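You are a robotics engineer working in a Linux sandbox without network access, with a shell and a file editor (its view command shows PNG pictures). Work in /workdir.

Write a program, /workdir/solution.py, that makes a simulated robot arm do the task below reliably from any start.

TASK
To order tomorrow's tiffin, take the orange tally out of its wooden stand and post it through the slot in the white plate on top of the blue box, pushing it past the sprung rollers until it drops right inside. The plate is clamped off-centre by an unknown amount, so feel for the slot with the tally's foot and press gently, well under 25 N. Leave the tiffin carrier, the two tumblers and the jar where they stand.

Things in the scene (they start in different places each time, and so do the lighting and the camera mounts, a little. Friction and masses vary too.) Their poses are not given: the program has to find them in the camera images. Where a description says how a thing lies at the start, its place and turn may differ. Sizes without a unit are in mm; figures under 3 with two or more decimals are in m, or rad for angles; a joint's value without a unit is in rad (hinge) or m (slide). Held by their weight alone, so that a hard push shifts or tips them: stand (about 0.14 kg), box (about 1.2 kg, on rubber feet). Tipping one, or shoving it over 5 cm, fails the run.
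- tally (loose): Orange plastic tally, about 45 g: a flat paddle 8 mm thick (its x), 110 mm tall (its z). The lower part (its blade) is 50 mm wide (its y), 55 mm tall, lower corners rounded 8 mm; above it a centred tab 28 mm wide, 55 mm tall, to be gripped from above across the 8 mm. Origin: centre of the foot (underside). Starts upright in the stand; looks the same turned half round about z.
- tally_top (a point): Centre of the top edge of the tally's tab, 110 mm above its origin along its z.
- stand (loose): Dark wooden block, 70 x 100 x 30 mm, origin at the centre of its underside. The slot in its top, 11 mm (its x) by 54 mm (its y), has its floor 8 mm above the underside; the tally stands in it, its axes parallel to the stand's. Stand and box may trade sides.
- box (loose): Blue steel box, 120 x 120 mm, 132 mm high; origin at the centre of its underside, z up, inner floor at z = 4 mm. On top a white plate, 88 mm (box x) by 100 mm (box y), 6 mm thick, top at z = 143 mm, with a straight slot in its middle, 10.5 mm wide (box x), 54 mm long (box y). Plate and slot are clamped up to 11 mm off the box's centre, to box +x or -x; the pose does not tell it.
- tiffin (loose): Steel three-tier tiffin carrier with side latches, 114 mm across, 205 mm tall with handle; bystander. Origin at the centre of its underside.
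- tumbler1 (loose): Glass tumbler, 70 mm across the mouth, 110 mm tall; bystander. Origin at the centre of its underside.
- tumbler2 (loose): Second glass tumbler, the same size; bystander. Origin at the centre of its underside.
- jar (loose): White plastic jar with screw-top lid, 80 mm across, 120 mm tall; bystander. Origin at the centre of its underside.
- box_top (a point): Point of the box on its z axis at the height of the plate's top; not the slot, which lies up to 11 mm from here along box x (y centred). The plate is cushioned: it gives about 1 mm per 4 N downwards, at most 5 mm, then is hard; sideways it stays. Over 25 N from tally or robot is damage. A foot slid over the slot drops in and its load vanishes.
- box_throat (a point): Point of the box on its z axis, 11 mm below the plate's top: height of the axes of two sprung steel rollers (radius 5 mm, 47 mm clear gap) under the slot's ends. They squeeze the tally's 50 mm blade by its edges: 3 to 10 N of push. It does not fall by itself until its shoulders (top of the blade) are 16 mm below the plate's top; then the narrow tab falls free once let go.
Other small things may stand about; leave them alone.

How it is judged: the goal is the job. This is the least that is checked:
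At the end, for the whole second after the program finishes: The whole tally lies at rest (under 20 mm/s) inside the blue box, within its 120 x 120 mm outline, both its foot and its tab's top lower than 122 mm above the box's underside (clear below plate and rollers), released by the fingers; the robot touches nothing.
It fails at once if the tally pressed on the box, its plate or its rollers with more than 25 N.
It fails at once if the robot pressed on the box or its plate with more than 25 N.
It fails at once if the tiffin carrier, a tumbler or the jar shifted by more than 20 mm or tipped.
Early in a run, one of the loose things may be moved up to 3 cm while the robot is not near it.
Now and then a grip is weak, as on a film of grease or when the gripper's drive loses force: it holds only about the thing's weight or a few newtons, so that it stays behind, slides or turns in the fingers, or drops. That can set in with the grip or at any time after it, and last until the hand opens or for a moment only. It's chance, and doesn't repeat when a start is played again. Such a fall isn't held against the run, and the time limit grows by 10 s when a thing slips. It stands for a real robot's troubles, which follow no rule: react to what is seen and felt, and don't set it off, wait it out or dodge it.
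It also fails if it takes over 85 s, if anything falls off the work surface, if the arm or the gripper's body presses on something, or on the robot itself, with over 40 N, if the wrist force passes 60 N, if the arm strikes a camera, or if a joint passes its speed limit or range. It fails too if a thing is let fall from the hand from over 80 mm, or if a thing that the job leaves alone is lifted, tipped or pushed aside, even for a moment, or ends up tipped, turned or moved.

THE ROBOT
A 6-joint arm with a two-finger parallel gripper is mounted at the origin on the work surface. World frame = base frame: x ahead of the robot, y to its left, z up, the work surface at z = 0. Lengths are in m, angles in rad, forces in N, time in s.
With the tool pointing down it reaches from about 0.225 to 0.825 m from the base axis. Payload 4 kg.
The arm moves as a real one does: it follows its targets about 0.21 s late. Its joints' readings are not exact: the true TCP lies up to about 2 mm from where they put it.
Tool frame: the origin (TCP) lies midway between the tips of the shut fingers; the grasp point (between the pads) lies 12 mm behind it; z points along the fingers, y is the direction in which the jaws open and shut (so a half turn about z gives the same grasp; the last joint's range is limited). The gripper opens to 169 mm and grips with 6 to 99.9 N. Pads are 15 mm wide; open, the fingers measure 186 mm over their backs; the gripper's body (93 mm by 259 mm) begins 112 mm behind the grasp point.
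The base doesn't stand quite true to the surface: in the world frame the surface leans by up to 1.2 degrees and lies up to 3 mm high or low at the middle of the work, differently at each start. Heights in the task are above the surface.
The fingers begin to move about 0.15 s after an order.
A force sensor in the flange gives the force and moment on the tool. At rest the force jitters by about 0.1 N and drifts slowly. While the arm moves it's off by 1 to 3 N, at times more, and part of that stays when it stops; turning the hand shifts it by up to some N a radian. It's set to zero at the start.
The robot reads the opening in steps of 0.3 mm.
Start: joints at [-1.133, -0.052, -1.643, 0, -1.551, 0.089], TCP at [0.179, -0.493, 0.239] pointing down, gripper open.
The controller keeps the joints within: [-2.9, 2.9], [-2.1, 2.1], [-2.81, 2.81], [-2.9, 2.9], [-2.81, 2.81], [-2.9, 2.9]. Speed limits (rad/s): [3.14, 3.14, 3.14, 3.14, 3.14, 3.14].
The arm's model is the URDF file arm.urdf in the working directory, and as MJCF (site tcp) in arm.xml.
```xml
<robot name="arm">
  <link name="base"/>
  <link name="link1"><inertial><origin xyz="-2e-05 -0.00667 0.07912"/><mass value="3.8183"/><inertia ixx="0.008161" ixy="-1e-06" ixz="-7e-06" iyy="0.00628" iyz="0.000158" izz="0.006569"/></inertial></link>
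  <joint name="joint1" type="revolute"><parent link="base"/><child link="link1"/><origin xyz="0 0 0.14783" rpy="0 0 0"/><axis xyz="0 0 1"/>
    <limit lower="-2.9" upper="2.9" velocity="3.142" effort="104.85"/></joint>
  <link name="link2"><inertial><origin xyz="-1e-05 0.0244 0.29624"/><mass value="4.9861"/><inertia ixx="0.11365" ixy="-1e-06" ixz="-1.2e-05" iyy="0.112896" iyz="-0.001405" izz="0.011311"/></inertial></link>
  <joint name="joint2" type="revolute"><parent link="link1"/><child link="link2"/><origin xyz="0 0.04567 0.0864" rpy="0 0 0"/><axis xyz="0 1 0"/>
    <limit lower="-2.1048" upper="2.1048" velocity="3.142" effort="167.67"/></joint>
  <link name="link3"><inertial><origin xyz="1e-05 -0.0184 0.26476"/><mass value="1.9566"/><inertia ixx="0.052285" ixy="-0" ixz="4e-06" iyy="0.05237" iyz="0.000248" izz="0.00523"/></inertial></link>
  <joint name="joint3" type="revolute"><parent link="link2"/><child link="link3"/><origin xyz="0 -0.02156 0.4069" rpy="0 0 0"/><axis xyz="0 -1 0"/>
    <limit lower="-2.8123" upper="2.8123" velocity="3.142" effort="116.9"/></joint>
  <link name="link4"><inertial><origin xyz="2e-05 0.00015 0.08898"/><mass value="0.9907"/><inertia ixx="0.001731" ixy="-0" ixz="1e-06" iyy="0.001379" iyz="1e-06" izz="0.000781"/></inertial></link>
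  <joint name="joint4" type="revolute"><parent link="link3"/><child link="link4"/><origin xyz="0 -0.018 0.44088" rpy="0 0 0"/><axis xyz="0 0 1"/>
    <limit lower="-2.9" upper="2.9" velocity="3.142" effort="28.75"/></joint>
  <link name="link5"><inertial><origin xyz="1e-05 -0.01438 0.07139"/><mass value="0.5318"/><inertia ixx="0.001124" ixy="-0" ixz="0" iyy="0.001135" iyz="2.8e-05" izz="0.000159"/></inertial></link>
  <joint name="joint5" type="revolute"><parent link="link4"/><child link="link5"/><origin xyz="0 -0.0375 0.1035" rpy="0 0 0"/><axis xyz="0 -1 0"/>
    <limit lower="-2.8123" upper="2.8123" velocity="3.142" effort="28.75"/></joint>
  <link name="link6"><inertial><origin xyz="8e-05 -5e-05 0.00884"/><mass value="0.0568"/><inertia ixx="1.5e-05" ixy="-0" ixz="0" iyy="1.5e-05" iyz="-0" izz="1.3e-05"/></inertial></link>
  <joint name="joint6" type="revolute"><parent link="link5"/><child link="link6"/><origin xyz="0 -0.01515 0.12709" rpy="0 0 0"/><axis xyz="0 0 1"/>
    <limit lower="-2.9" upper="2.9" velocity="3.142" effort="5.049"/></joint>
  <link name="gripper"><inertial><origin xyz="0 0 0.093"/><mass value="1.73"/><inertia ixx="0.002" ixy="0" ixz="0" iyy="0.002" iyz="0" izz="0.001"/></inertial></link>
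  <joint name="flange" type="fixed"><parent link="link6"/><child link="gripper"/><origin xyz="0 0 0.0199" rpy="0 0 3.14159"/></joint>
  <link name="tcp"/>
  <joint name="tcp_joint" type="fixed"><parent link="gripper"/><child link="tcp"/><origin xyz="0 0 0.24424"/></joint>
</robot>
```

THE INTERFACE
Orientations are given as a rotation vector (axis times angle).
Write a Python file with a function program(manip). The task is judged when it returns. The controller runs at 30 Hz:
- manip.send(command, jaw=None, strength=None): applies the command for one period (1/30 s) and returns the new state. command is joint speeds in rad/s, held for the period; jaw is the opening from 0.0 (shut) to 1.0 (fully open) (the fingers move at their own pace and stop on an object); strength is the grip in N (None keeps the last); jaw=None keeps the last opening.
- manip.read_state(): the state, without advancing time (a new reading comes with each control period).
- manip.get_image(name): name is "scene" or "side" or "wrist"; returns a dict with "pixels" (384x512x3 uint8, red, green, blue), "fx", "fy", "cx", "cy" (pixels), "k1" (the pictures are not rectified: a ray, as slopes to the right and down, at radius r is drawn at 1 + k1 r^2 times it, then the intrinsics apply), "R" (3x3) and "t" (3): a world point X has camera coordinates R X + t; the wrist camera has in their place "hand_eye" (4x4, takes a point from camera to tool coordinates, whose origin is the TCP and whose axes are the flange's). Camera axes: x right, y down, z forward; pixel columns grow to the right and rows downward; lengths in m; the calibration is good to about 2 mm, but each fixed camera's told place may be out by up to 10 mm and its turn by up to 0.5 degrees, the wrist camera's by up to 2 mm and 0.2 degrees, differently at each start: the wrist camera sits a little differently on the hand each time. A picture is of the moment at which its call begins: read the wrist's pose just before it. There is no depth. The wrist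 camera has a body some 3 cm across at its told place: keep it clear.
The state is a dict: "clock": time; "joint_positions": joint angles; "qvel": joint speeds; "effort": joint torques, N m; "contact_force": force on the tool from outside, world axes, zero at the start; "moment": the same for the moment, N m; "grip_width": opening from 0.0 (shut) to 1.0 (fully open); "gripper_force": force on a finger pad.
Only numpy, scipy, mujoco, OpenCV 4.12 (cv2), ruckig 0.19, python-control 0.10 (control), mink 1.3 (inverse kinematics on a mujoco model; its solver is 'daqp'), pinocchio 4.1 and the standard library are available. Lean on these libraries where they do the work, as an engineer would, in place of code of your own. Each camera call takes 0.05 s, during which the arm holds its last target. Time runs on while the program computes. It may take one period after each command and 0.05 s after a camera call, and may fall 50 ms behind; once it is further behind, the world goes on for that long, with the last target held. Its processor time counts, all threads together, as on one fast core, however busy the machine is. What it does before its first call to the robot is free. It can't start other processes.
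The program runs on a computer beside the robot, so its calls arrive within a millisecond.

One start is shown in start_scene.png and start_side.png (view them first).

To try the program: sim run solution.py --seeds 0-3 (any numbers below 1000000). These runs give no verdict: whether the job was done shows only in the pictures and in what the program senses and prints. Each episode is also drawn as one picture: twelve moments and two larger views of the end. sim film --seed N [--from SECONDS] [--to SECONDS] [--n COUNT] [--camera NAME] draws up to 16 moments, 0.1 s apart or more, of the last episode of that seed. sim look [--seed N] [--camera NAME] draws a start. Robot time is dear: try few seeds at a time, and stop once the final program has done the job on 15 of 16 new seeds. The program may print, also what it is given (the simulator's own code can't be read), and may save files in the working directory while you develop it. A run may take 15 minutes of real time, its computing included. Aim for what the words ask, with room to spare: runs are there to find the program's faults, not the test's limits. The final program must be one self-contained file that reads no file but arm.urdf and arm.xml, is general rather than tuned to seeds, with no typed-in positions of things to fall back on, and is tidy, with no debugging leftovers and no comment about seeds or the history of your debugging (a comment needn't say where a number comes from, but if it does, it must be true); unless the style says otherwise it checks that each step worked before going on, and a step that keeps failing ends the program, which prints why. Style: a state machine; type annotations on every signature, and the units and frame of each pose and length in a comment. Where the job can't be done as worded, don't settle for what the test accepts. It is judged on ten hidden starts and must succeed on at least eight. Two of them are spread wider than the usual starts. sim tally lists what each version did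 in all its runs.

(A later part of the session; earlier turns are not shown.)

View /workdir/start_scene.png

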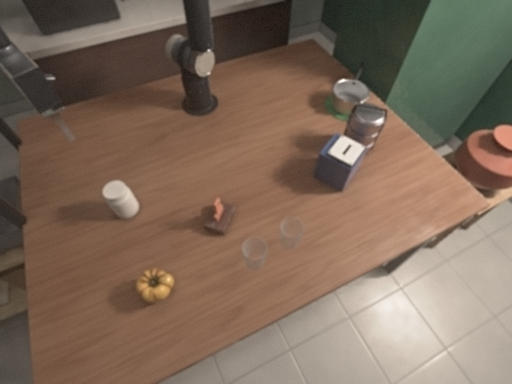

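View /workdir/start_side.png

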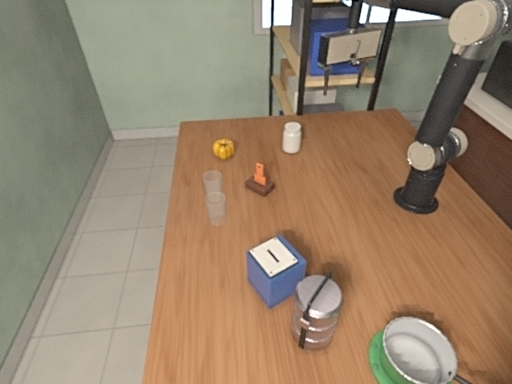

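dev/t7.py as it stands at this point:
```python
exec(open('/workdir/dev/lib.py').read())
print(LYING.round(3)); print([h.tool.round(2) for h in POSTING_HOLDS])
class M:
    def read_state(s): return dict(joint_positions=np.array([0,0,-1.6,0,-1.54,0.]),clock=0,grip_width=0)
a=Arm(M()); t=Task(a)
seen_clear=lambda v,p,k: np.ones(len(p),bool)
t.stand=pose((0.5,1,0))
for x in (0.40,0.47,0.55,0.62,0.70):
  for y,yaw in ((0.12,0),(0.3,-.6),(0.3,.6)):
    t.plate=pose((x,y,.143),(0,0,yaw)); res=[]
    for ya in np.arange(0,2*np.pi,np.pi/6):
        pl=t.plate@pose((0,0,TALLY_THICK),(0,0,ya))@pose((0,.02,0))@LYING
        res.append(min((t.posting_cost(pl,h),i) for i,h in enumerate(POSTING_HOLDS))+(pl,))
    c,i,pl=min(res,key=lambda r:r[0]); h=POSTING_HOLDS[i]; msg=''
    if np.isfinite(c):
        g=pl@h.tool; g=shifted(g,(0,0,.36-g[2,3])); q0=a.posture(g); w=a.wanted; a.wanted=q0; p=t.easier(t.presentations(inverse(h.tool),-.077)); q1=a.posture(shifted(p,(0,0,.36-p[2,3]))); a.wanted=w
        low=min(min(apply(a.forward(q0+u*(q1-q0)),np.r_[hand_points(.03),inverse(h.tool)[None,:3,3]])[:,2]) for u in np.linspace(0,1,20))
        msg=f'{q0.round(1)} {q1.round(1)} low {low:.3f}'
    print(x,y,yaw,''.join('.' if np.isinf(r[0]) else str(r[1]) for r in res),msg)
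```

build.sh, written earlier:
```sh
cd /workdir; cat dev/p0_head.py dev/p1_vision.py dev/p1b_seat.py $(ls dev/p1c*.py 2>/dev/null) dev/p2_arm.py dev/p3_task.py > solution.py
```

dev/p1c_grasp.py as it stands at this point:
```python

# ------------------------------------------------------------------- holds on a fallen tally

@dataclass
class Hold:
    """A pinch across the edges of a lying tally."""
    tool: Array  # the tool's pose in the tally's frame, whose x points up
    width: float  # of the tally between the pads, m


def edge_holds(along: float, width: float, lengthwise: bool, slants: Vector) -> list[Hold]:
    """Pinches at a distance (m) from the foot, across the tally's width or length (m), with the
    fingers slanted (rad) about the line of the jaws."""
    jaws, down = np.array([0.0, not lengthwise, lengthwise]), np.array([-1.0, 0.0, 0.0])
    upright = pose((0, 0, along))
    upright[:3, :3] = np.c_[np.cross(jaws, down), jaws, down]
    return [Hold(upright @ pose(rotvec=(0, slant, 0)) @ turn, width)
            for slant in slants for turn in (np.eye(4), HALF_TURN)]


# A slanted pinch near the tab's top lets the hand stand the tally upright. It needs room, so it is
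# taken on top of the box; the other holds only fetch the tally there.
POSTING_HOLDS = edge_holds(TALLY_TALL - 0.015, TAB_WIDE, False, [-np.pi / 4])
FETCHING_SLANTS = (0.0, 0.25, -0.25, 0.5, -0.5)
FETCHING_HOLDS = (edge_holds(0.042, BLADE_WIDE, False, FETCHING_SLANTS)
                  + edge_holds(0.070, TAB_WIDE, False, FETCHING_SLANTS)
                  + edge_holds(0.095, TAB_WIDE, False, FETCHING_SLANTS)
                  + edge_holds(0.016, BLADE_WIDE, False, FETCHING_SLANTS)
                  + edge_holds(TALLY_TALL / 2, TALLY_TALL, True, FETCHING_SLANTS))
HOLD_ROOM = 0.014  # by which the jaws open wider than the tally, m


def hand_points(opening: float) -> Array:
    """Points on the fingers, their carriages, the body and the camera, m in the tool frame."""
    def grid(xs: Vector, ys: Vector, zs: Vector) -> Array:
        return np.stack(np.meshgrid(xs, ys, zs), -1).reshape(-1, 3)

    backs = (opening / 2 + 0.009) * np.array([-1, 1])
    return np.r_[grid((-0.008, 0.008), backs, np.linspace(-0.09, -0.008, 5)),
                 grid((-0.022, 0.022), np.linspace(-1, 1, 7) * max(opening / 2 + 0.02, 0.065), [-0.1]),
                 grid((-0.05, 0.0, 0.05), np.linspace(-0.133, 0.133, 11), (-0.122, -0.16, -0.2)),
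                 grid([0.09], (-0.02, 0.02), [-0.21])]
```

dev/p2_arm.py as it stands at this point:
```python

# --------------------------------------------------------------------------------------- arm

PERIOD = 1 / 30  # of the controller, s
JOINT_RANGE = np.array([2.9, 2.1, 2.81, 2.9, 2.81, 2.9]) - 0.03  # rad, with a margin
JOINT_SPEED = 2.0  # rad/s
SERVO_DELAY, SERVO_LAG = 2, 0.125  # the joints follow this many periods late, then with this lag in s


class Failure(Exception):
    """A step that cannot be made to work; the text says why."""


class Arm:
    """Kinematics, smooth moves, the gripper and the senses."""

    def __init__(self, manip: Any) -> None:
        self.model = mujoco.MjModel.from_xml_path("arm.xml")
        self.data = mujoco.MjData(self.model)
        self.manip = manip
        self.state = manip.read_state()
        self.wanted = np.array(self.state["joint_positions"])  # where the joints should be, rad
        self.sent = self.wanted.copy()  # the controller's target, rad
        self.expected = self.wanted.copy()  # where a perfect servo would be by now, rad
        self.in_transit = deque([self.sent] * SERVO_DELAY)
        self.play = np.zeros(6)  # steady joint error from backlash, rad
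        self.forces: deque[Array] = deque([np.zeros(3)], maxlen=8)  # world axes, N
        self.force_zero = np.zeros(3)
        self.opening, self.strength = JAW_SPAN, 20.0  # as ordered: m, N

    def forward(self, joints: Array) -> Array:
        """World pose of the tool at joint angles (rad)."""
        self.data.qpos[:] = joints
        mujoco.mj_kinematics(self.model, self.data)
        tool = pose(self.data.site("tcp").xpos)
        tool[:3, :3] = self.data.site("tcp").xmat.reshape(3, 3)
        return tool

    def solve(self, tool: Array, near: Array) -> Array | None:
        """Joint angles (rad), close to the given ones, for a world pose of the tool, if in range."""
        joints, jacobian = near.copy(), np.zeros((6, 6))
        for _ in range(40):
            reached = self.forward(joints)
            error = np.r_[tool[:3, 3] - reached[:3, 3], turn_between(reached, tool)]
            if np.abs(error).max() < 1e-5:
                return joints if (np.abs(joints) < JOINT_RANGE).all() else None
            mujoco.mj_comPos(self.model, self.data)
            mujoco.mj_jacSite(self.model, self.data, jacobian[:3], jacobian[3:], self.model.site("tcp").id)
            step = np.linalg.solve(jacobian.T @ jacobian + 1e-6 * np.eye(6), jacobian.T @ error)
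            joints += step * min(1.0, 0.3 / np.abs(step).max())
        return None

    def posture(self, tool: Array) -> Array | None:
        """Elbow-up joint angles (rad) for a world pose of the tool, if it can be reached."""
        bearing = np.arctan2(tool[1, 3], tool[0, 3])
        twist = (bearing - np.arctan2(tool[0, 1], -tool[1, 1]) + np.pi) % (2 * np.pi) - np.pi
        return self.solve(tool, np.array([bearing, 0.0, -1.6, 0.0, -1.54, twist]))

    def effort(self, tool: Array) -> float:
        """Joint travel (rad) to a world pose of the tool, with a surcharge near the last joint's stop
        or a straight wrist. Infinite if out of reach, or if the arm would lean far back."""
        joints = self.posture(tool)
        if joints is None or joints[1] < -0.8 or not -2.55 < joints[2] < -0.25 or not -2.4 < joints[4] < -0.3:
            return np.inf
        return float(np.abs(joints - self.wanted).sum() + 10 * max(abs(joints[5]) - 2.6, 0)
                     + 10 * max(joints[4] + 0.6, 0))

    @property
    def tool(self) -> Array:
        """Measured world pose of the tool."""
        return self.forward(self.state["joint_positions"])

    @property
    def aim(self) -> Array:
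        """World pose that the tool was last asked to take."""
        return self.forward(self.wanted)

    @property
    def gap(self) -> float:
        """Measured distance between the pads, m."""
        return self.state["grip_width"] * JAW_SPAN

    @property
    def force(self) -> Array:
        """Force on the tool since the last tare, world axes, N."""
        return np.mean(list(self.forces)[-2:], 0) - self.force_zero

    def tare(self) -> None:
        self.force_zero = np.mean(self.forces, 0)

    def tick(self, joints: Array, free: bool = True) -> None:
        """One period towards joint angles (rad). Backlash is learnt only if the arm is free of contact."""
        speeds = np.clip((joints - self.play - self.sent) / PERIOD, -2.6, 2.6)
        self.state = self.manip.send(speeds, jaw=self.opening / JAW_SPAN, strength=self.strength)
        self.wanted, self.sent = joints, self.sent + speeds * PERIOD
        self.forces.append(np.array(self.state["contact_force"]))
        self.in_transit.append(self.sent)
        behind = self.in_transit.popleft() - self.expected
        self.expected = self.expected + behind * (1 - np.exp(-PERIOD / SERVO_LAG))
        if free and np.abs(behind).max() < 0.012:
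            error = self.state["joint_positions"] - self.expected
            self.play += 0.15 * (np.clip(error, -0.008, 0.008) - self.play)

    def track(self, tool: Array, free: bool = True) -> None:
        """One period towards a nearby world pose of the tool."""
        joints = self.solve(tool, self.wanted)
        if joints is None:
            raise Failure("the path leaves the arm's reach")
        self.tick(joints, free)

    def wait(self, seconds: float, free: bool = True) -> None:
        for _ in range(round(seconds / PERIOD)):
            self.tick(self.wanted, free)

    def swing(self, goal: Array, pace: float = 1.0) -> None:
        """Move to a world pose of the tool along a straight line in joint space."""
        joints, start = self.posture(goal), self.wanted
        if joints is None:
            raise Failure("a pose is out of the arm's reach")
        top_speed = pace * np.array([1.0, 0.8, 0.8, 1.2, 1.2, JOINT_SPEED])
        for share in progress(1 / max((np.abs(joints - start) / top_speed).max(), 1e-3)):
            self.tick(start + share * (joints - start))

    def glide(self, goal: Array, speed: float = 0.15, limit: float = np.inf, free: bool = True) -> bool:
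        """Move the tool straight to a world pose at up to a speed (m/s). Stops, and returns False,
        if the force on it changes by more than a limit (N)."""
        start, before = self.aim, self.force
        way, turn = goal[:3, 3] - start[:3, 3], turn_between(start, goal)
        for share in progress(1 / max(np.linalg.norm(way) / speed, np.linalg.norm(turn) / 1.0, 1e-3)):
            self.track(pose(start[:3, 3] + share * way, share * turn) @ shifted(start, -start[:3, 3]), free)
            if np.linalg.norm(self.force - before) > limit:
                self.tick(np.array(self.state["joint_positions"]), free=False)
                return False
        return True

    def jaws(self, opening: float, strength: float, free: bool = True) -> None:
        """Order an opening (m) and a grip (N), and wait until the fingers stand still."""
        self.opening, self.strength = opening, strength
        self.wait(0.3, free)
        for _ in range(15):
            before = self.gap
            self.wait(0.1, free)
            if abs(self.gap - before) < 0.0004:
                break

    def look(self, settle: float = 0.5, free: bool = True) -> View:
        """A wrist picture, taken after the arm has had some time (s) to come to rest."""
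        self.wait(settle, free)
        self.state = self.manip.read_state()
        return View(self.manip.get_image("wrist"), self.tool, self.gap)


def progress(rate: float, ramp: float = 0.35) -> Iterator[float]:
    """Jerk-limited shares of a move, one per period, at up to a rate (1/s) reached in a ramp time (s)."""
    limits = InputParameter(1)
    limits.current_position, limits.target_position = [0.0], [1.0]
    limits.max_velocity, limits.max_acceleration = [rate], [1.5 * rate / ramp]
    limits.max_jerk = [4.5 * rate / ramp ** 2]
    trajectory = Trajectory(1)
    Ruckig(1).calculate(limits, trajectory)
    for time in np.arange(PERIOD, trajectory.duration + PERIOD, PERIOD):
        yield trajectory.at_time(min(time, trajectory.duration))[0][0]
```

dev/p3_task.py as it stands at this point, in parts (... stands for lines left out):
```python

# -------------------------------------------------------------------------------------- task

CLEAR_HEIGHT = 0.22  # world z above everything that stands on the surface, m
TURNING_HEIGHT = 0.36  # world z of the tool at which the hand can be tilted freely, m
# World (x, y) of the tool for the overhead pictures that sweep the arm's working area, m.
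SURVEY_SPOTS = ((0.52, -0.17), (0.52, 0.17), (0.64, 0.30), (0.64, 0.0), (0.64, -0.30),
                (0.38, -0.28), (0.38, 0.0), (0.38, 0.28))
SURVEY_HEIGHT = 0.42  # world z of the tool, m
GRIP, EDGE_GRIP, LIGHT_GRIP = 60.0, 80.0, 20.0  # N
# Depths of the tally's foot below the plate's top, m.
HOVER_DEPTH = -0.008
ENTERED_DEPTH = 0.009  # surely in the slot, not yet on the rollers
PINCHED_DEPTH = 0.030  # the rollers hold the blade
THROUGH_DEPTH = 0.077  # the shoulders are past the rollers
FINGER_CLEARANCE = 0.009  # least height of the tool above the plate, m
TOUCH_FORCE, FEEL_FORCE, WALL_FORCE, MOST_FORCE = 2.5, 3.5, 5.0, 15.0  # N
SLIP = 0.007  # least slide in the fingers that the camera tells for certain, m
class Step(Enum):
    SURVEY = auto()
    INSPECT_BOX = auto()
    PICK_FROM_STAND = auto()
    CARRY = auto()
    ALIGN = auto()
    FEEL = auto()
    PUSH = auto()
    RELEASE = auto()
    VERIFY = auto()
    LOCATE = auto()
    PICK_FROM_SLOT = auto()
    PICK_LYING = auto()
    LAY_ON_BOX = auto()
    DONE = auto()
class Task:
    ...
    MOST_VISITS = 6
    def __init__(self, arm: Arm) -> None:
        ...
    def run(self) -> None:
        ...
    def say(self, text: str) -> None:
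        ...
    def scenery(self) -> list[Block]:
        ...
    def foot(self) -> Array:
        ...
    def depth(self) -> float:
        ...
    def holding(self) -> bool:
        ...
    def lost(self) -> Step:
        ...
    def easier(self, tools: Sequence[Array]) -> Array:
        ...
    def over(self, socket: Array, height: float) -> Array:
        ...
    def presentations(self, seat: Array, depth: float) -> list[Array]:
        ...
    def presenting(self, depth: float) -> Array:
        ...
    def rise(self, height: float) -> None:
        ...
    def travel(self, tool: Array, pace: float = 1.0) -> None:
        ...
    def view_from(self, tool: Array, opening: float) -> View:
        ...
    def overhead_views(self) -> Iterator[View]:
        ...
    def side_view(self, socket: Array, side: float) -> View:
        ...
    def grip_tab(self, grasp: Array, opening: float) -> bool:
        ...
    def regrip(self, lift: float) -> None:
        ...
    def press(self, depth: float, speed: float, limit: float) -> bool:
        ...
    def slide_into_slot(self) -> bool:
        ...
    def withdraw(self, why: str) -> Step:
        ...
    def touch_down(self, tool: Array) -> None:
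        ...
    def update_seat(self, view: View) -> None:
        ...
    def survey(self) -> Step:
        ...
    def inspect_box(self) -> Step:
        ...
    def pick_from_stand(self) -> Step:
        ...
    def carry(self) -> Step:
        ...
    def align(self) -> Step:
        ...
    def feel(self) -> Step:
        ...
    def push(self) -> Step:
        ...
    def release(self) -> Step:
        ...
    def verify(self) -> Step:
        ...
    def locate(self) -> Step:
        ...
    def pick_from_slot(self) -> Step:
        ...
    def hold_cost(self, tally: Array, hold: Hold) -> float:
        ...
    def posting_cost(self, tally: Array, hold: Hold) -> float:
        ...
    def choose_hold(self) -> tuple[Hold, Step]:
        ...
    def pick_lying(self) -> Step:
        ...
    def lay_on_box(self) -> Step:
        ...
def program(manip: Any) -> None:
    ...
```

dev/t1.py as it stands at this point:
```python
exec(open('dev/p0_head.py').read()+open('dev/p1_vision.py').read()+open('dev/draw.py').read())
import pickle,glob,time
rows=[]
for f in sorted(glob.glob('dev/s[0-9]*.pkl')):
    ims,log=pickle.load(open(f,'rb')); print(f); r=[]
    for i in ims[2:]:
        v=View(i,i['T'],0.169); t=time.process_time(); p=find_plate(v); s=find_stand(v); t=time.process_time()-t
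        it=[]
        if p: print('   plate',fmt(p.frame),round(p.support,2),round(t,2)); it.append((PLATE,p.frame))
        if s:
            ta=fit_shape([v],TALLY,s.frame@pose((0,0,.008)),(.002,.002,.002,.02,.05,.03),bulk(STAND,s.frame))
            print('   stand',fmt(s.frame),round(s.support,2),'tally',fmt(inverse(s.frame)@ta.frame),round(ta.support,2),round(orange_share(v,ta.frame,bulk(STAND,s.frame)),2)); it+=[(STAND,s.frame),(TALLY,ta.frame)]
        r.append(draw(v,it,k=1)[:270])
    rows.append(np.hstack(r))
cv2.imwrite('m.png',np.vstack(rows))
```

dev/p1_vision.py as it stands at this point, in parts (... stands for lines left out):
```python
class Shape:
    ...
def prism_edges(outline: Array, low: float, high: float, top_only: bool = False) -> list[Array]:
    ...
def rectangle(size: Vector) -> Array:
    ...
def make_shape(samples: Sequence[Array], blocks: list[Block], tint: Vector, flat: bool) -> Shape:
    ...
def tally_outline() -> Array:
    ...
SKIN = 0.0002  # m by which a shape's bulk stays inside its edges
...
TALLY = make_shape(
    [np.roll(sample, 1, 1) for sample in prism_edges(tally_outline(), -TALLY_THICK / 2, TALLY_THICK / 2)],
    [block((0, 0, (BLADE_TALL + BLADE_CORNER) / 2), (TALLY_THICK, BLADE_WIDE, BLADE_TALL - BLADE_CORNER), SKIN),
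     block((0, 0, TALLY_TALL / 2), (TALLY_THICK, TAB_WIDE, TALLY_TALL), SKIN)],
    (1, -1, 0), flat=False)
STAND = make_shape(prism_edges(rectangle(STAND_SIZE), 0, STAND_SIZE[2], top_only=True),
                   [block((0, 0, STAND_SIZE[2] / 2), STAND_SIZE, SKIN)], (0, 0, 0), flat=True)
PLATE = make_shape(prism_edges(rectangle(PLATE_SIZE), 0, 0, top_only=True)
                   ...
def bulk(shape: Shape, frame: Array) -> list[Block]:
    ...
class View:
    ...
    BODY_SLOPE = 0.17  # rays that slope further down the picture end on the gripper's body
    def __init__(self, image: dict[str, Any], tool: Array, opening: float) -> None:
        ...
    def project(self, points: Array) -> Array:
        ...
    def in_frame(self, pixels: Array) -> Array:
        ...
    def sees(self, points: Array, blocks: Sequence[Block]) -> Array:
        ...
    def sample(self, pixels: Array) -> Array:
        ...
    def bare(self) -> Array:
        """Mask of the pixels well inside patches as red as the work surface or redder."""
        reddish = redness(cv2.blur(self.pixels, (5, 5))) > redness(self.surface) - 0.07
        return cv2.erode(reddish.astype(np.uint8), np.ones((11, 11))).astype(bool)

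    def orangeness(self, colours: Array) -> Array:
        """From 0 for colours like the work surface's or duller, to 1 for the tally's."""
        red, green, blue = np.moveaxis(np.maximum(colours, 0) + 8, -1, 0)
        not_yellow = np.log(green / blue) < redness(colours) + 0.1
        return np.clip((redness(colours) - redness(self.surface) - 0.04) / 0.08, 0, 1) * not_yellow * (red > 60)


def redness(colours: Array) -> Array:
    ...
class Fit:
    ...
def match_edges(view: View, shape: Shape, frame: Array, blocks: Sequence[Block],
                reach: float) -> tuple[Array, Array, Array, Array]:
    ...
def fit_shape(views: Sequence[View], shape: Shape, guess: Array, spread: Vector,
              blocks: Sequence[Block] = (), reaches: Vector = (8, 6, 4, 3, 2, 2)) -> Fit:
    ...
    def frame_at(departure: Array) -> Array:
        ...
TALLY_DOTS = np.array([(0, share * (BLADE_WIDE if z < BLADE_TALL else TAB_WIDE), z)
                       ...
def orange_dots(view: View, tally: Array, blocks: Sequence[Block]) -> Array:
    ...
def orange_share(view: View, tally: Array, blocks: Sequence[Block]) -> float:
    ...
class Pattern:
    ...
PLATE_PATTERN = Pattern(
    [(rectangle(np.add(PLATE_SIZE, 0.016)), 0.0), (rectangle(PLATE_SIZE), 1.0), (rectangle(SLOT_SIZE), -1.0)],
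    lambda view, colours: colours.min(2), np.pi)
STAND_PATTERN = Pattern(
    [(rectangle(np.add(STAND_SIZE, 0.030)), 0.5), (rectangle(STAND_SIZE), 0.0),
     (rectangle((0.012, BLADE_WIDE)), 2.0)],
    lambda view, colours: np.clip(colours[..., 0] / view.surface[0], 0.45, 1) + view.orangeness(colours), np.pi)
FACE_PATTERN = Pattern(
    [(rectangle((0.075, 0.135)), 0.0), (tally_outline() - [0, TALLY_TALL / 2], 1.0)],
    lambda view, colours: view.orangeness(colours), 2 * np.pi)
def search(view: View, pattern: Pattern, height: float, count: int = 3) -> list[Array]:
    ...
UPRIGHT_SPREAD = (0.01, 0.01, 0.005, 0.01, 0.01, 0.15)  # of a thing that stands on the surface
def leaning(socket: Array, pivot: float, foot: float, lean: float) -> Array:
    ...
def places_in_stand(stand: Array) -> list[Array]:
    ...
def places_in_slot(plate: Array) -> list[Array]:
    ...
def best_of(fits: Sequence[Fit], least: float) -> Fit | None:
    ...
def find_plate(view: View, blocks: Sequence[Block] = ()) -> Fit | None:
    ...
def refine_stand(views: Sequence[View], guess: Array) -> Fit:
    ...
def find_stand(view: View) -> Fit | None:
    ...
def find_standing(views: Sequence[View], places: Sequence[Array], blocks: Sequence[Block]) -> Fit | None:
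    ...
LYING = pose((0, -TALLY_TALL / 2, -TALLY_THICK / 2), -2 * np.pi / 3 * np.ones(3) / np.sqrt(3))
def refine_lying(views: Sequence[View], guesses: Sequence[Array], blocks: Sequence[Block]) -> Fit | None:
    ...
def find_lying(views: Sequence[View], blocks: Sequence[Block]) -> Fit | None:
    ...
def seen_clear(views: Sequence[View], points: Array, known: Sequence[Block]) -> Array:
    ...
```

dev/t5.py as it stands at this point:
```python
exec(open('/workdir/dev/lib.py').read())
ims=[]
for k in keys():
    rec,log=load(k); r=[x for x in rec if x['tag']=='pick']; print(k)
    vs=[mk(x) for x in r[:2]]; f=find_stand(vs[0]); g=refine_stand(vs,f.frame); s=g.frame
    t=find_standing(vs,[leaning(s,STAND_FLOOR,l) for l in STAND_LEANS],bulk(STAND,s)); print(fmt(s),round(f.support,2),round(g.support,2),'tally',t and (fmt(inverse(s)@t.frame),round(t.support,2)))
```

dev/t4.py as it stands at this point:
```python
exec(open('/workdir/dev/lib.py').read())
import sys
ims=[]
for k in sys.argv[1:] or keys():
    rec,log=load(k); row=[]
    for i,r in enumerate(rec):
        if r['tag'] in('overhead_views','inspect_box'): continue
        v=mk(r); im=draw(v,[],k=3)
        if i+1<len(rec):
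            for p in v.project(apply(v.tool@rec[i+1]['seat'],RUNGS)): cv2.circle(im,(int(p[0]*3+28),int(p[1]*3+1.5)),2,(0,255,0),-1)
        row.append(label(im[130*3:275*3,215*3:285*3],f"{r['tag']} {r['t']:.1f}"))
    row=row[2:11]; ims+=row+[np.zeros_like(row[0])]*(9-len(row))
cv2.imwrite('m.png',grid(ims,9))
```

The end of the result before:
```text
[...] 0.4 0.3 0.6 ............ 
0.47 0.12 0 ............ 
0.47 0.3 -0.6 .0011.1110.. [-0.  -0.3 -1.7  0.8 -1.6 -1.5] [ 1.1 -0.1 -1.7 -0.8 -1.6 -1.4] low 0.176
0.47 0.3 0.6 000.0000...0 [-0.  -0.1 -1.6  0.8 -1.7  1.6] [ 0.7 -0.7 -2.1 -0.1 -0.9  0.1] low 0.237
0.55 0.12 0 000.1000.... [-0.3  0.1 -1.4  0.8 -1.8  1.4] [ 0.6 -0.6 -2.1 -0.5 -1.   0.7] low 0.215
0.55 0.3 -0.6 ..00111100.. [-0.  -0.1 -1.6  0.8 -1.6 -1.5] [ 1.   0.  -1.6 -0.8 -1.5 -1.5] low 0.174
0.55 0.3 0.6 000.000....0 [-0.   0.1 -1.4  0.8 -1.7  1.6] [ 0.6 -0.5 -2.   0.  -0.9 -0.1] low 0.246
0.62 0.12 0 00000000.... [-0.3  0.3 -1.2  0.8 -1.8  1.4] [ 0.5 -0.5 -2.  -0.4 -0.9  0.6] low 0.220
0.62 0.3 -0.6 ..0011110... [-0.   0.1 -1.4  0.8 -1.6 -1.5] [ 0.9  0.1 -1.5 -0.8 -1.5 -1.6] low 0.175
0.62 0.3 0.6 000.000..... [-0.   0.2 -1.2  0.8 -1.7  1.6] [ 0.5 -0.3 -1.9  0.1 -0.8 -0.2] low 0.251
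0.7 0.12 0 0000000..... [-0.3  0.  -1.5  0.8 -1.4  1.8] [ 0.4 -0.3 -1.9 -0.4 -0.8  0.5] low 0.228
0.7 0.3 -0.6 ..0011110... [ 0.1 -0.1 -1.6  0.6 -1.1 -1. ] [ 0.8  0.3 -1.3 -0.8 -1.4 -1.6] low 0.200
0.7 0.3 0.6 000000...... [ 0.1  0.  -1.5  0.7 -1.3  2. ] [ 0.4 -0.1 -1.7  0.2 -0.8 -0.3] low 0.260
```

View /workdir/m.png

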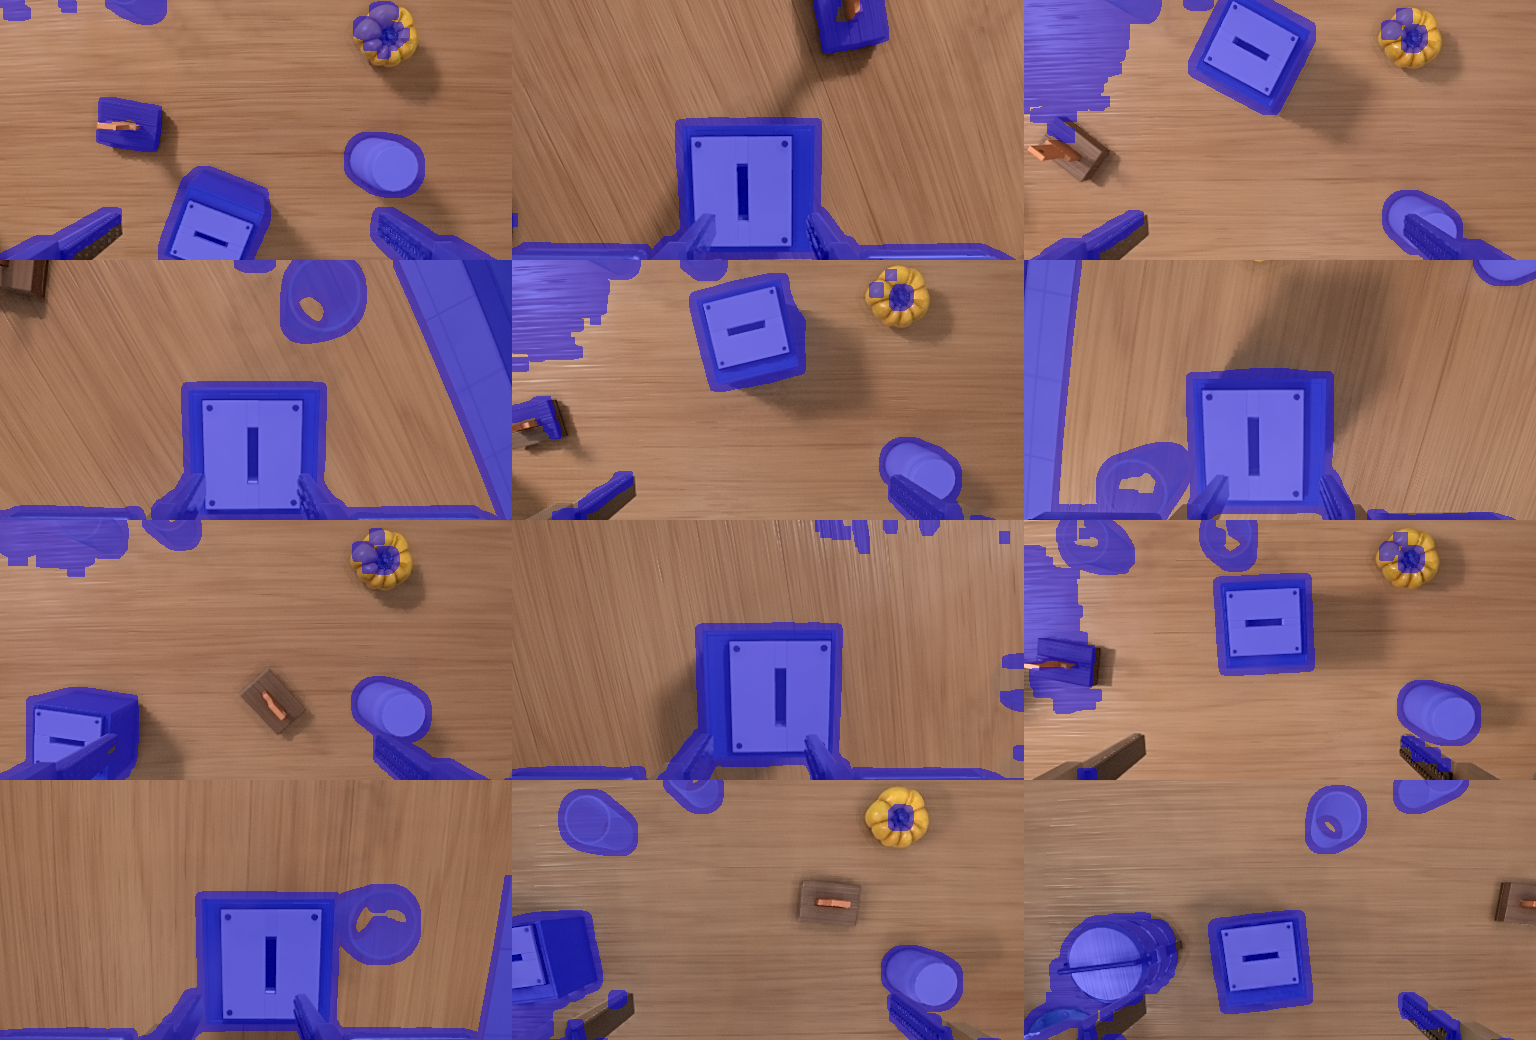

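```bash
cd /workdir; python3 - <<'E'
s=open('dev/p1c_grasp.py').read()
s=s.replace("[-np.pi / 4])","(-np.pi / 3, -np.pi / 4))")
open('dev/p1c_grasp.py','w').write(s)
s=open('dev/p2_arm.py').read()
s=s.replace("not -2.4 < joints[4] < -0.3","not -2.2 < joints[4] < -0.3").replace("or if the arm would lean far back.","or if the arm would fold up or lean far back.")
open('dev/p2_arm.py','w').write(s)
s=open('dev/p3_task.py').read()
s=s.replace("TURNING_HEIGHT = 0.36","TURNING_HEIGHT = 0.38")
open('dev/p3_task.py','w').write(s)
s=open('dev/p1_vision.py').read()
s=s.replace("""        reddish = redness(cv2.blur(self.pixels, (5, 5))) > redness(self.surface) - 0.07
""","""        colours = cv2.blur(self.pixels, (5, 5))
        reddish = (redness(colours) > redness(self.surface) - 0.07) & ~yellowish(colours)
""")
a=s.index("        red, green, blue = np.moveaxis"); b=s.index("@dataclass\nclass Fit")
s=s[:a]+'''        excess = redness(colours) - redness(self.surface)
        return np.clip((excess - 0.04) / 0.08, 0, 1) * ~yellowish(colours) * (colours[..., 0] > 50)


def log_ratio(colours: Array, channel: int) -> Array:
    """Logarithm of one colour channel over the next, which the brightness hardly affects."""
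    levels = np.maximum(colours, 0) + 8
    return np.log(levels[..., channel] / levels[..., channel + 1])


def redness(colours: Array) -> Array:
    return log_ratio(colours, 0)


def yellowish(colours: Array) -> Array:
    return log_ratio(colours, 1) > redness(colours) + 0.12


'''+s[b:]
open('dev/p1_vision.py','w').write(s)
E
sed -i 's/\.36/.38/g' dev/t7.py
cat > dev/inj.py <<'E'

_mode=open('/workdir/dev/mode').read().split(); _done=[]
def _once(n):
    if n in _mode and n not in _done: _done.append(n); print('INJECT',n); return True
def _drop(t):
    t.arm.jaws(0.03,20); t.arm.jaws(0,20)
_carry,_feel,_push,_align=Task.carry,Task.feel,Task.push,Task.align
def carry(t):
    if _once('dropmid'):
        t.rise(0.31); g=t.easier(t.presentations(t.seat,-.077)); a=t.arm.aim; t.arm.glide(shifted(a,0.45*(g-a)[:3,3])); _drop(t)
    if _once('dropstand'):
        t.rise(0.17); t.arm.glide(t.arm.aim@pose((0,0.008,0))); _drop(t)
    if _once('turn'):
        a=t.arm; a.glide(shifted(a.aim,(0,0,-.015))); a.jaws(0.014,20); a.glide(a.aim@PAD_CENTRE@pose((0,0,-.008))@pose(rotvec=(0,.12,0))@inverse(PAD_CENTRE)); a.wait(.4); a.jaws(0,60)
    return _carry(t)
def feel(t):
    if _once('miss'): t.plate=t.plate@pose((float(_mode[-1]),0,0)); t.arm.glide(t.presenting(HOVER_DEPTH)); t.arm.wait(.6); t.arm.tare()
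    if _once('dropslot'): _drop(t)
    if _once('dropplate'): t.arm.glide(t.arm.aim@pose((0,0.02,0.004))); t.arm.wait(.3); t.arm.glide(shifted(t.arm.aim,(0,0,0.0)));t.arm.opening=0.1; t.arm.wait(1); t.rise(0.3); _drop(t)
    return _feel(t)
def push(t):
    if _once('loose'): t.arm.opening=0.0095; h=Task.holding
    return _push(t)
Task.carry,Task.feel,Task.push=carry,feel,push
E
cat >> dev/build.sh <<'E'
cat dev/run.py dev/inj.py > dev/runi.py
E
cat > dev/go.sh <<'E'
cd /workdir; echo "$2" > dev/mode; sim run dev/runi.py --seeds $1 | grep -v -E "printed|^[0-9]+ run"
E
sh dev/build.sh; python3 dev/t7.py | tail -15; sh dev/go.sh 30 "miss 0.006"; sh dev/go.sh 31 "turn loose"; sh dev/go.sh 32 "dropslot"; sh dev/go.sh 33 "dropmid"
```

```text
0.4 0.12 0 ............ 
0.4 0.3 -0.6 ..033..332.. [ 0.1 -0.  -1.5  0.8 -1.9 -1.8] [ 0.3  0.2 -1.2  0.7 -2.1  1.1] low 0.285
0.4 0.3 0.6 00...00..... [-0.   0.2 -1.4  0.9 -2.1  1.2] [ 0.8 -0.6 -1.9 -0.1 -1.3  0.2] low 0.242
0.47 0.12 0 .00..00..... [-0.5  0.  -1.6  1.  -2.   1.3] [ 0.6 -0.6 -1.9 -0.3 -1.4  0.6] low 0.221
0.47 0.3 -0.6 ..003.330... [-0.  -0.2 -1.7  0.8 -1.6 -1.4] [ 1.1 -0.1 -1.7 -0.8 -1.7 -1.4] low 0.196
0.47 0.3 0.6 002.000..... [-0.2 -0.1 -1.7  1.  -1.7  1.4] [ 0.7 -0.4 -1.8 -0.  -1.3  0.1] low 0.238
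0.55 0.12 0 000.3002.... [-0.4  0.2 -1.4  1.  -1.9  1.3] [ 0.4 -0.4 -1.8 -0.2 -1.3  0.5] low 0.226
0.55 0.3 -0.6 ..0033300... [-0.1 -0.  -1.6  1.  -1.6  1.5] [ 0.9  0.1 -1.4 -0.5 -1.6  1.4] low 0.193
0.55 0.3 0.6 002.000..... [-0.1  0.1 -1.5  1.  -1.7  1.4] [ 0.6 -0.3 -1.7  0.  -1.2 -0. ] low 0.246
0.62 0.12 0 0002000..... [ 0.9  0.2 -1.5 -1.  -1.8 -1.2] [ 0.4 -0.2 -1.7 -0.2 -1.2  0.4] low 0.259
0.62 0.3 -0.6 ..0033300... [-0.1  0.1 -1.5  1.  -1.6  1.5] [ 0.8  0.2 -1.3 -0.5 -1.6  1.4] low 0.193
0.62 0.3 0.6 000.002..... [-0.1  0.3 -1.3  1.  -1.7  1.5] [ 0.5 -0.1 -1.5  0.1 -1.2 -0.1] low 0.251
0.7 0.12 0 2002000..... [-0.4  0.  -1.6  1.  -1.4  1.6] [ 0.3 -0.1 -1.5 -0.2 -1.2  0.3] low 0.234
0.7 0.3 -0.6 ..0033300... [ 0.1 -0.1 -1.6  0.6 -1.2 -1. ] [ 0.8  0.3 -1.3 -0.8 -1.5 -1.7] low 0.221
0.7 0.3 0.6 000000...... [-0.1 -0.  -1.6  1.  -1.2  1.7] [ 0.4  0.1 -1.3  0.1 -1.2 -0.2] low 0.267
seed 30: ran (38.09 s, 0.64 s of it while the program computed)
  peaks (forces smoothed over 0.04 s; joint_speed as a share of its limit): {'wrist_N': 5.11, 'joint_speed': 0.39}
      0.1 s  SURVEY
      1.9 s  INSPECT_BOX
      3.5 s  PICK_FROM_STAND
     10.7 s  CARRY
     13.6 s  ALIGN
     16.2 s  FEEL
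    INJECT miss
     19.2 s  the foot is on the plate: feeling for the slot
     28.6 s  PUSH
     32.8 s  RELEASE
     34.5 s  VERIFY
    The tally is in the box.
    rec 31686_0
seed 30 drawn, picture: /workdir/pics/film_33_30.png
seed 31: ran (59.06 s, 1.32 s of it while the program computed)
  peaks (forces smoothed over 0.04 s; joint_speed as a share of its limit): {'wrist_N': 38.99, 'joint_speed': 0.62}
      0.1 s  SURVEY
      1.9 s  INSPECT_BOX
      3.6 s  PICK_FROM_STAND
     10.6 s  CARRY
    INJECT turn
     15.3 s  ALIGN
     16.6 s  weak grip: the foot has moved 4 mm sideways, 11 mm out
     17.8 s  FEEL
     19.8 s  PUSH
    INJECT loose
     21.7 s  weak grip: the fingers slid 25 mm down the tab
     23.9 s  the tally is out of the fingers
     23.9 s  LOCATE
     25.5 s  PICK_FROM_STAND
     30.2 s  LOCATE
     32.7 s  PICK_FROM_SLOT
     36.2 s  LOCATE
     38.0 s  PICK_FROM_SLOT
     41.4 s  LOCATE
     43.3 s  PICK_FROM_SLOT
     46.8 s  LOCATE
     48.7 s  PICK_FROM_SLOT
     52.1 s  LOCATE
     54.0 s  PICK_FROM_SLOT
    Stopped: step LOCATE keeps failing
    rec 28691_0
seed 31 drawn, picture: /workdir/pics/film_34_31.png
seed 32: ran (38.44 s, 1.68 s of it while the program computed)
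  peaks (forces smoothed over 0.04 s; joint_speed as a share of its limit): {'wrist_N': 4.41, 'joint_speed': 0.62}
      0.1 s  SURVEY
      1.9 s  INSPECT_BOX
      3.6 s  PICK_FROM_STAND
     10.6 s  CARRY
     13.5 s  ALIGN
     16.1 s  FEEL
    INJECT dropslot
     17.4 s  the tally is out of the fingers
     17.4 s  LOCATE
     18.6 s  PICK_FROM_STAND
     20.2 s  LOCATE
     21.5 s  PICK_FROM_SLOT
     23.9 s  LOCATE
     25.2 s  PICK_FROM_STAND
     26.9 s  LOCATE
     28.1 s  PICK_FROM_SLOT
     30.5 s  LOCATE
     31.8 s  PICK_FROM_STAND
     33.4 s  LOCATE
     34.6 s  PICK_FROM_SLOT
    Stopped: step LOCATE keeps failing
    rec 29869_0
seed 32 drawn, picture: /workdir/pics/film_35_32.png
seed 33: ran (53.33 s, 1.88 s of it while the program computed)
  peaks (forces smoothed over 0.04 s; joint_speed as a share of its limit): {'wrist_N': 6.03, 'joint_speed': 0.64}
      0.1 s  SURVEY
      1.9 s  INSPECT_BOX
      3.8 s  PICK_FROM_STAND
     10.6 s  CARRY
    INJECT dropmid
     14.6 s  the tally is out of the fingers
     14.6 s  LOCATE
     15.8 s  PICK_LYING
     26.9 s  LAY_ON_BOX
     34.1 s  PICK_LYING
     46.5 s  CARRY
     50.7 s  ALIGN
    Stopped: cannot see the plate under the tally
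    rec 29279_0
seed 33 drawn, picture: /workdir/pics/film_36_33.png
```

```bash
cd /workdir; cat > dev/t9.py <<'E'
exec(open('/workdir/dev/lib.py').read())
rec,log=load('28691_0'); F=np.linalg.norm(log[:,13:16],axis=1); i=F.argmax()
for l in log[i-24:i+20:3]: print(l[0].round(2),l[13:16].round(1),(l[16]*1000).round(1),l[17].round(0),(l[18]*1000).round(1))
ims=[]
for k,t0,n in (('28691_0',15,10),('29869_0',17,5),('29279_0',15,10)):
    rec,log=load(k); row=[label(mk(r).pixels[:280,76:436,::-1].astype(np.uint8),f"{r['tag']} {r['t']:.1f}") for r in rec if r['t']>t0][:n]
    ims+=row+[np.zeros_like(row[0])]*(-len(row)%5)
cv2.imwrite('m.png',grid(ims,5))
E
python3 dev/t9.py
```

View /workdir/m.png

```text
29.58 [-11.9   3.9  20.9] 80.2 11.0 86.8
29.68 [-7.7  1.1 15.5] 80.2 6.0 89.4
29.78 [-8.9  2.4 19.6] 80.2 13.0 92.2
29.88 [-8.3  2.4 24.2] 80.2 14.0 91.5
29.98 [-8.9  2.4 26.5] 80.2 16.0 91.2
30.08 [-9.6  3.1 30.2] 80.2 17.0 91.2
30.18 [-10.2   3.1  33.3] 80.2 19.0 91.3
30.32 [-10.7   4.   36.3] 80.2 20.0 91.4
30.42 [-10.9   3.9  37.5] 80.2 21.0 91.4
30.52 [-11.    3.2  35.9] 80.2 19.0 91.3
30.62 [-7.3  0.9 18.6] 80.2 11.0 90.1
30.72 [-4.8 -2.4  1.1] 80.2 1.0 84.6
30.82 [-2.7  1.  -0.8] 80.2 1.0 72.8
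30.92 [-4.2  0.8 -0.4] 80.2 1.0 58.1
31.02 [-3.4  0.6 -0.2] 80.2 1.0 45.7
```

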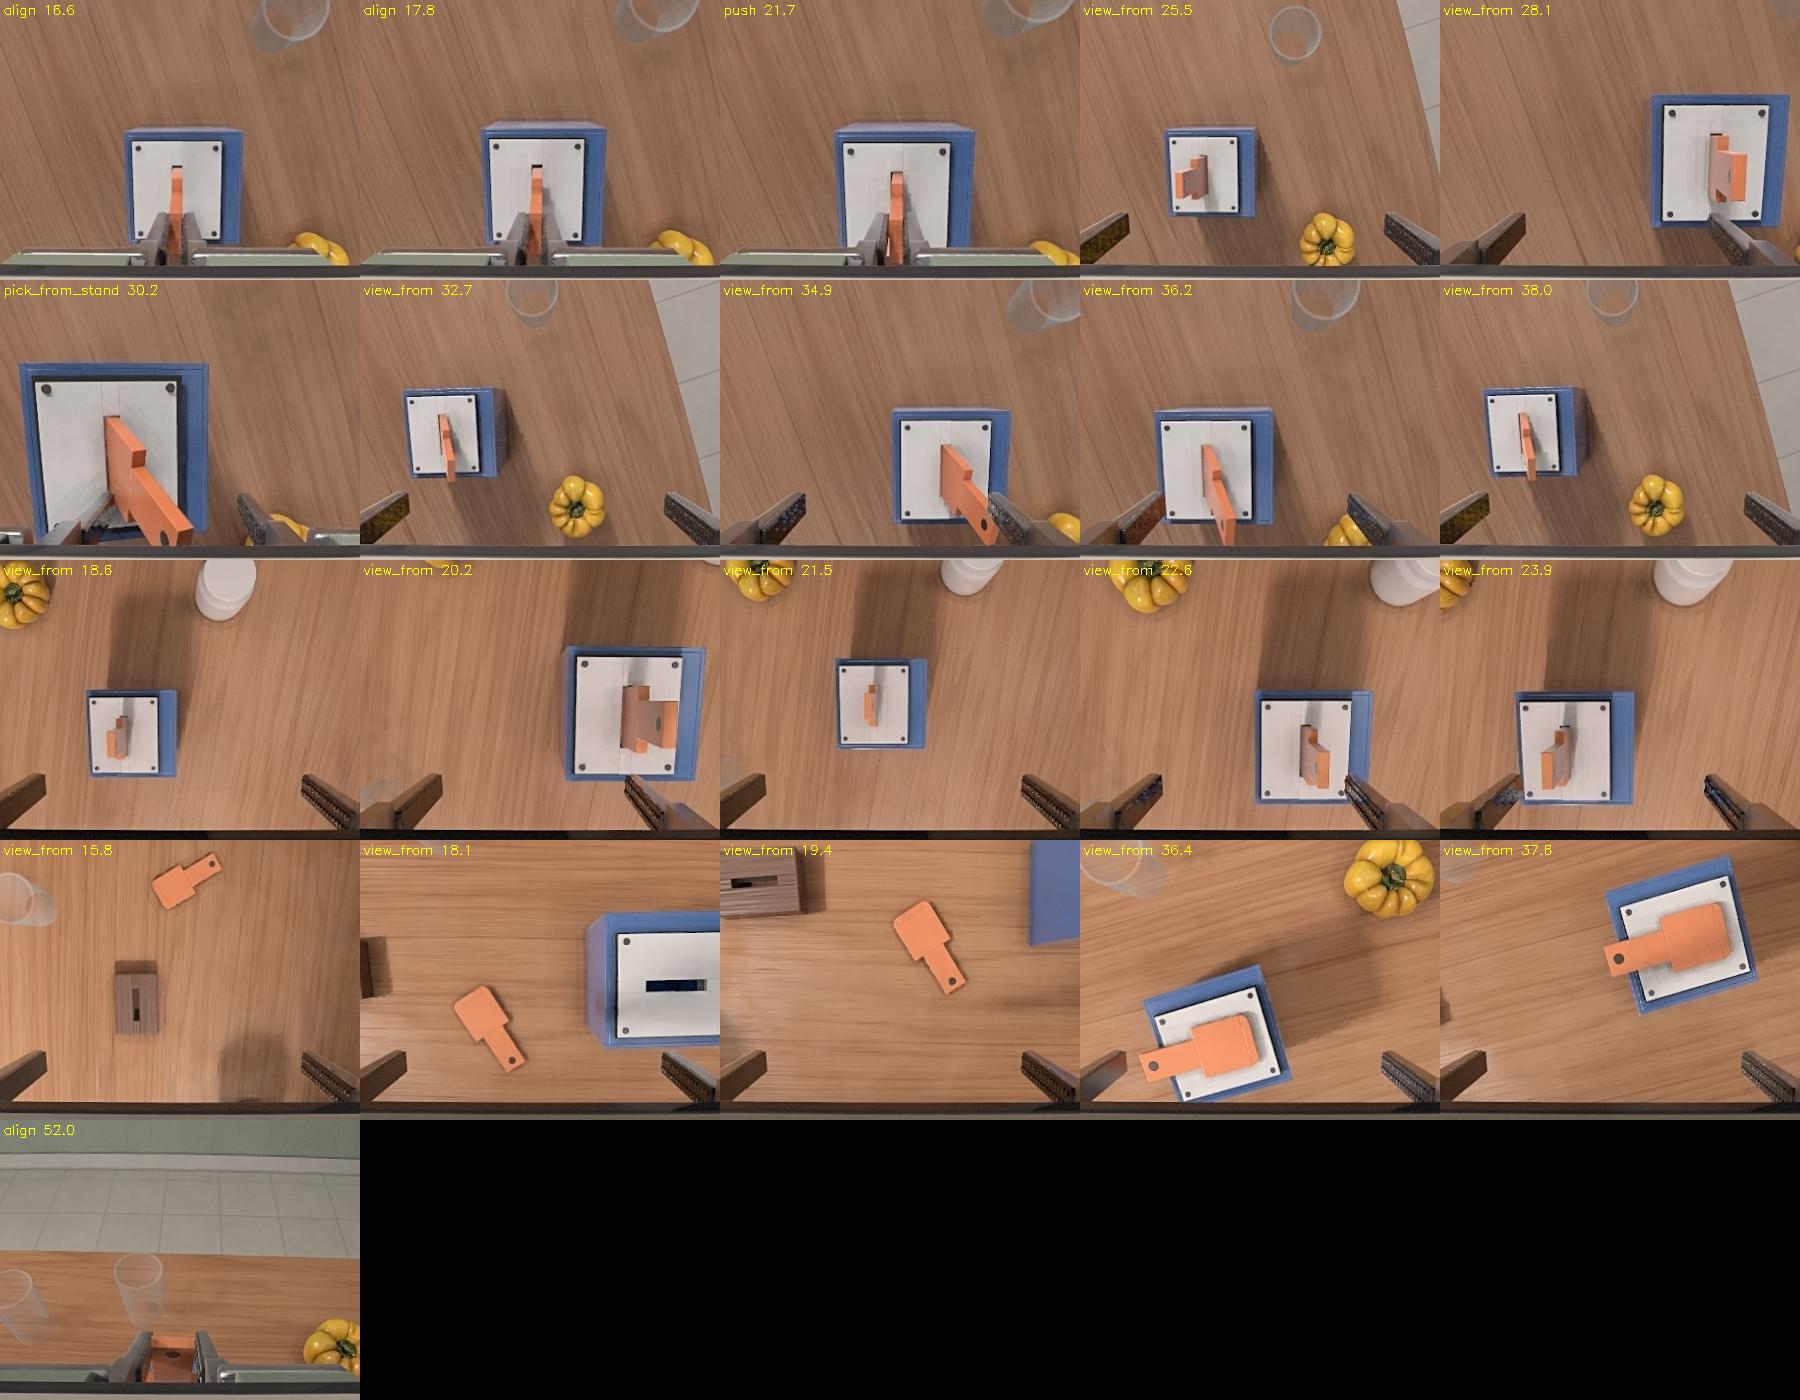

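```bash
cd /workdir; cat > dev/t9.py <<'E'
exec(open('/workdir/dev/lib.py').read())
rec,log=load('28691_0'); ims=[]
s0=[r for r in rec if r['tag']=='align'][0]['seat']
true=PAD_CENTRE@pose(rotvec=(0,-.12,0))@pose((0,0,.008))@inverse(PAD_CENTRE)@s0
for r in rec:
    if r['tag'] in('grip_tab','align','push'):
        v=mk(r); im=draw(v,[],k=5); m=measure_slip(v,s0,(),(-.005,.025),.3); print(r['tag'],((m-s0)[:3,3]*1000).round(1),((true-s0)[:3,3]*1000).round(1))
        for s,c,o in((s0,(255,0,0),50),(m,(0,0,255),60),(true,(0,255,0),70)):
            for p in v.project(apply(v.tool@s,RUNGS)): cv2.circle(im,(int(p[0]*5+o),int(p[1]*5+2)),3,c,-1)
        ims.append(im[140*5:275*5,215*5:285*5])
cv2.imwrite('m.png',grid(ims,4))
E
python3 dev/t9.py
```

View /workdir/m.png

```text
grip_tab [-0.5  0.  -0. ] [-12.6   0.    7.1]
align [ 3.8  0.  11. ] [-12.6   0.    7.1]
align [ 4.3  0.  11. ] [-12.6   0.    7.1]
push [ 2.8  0.  -4. ] [-12.6   0.    7.1]
```

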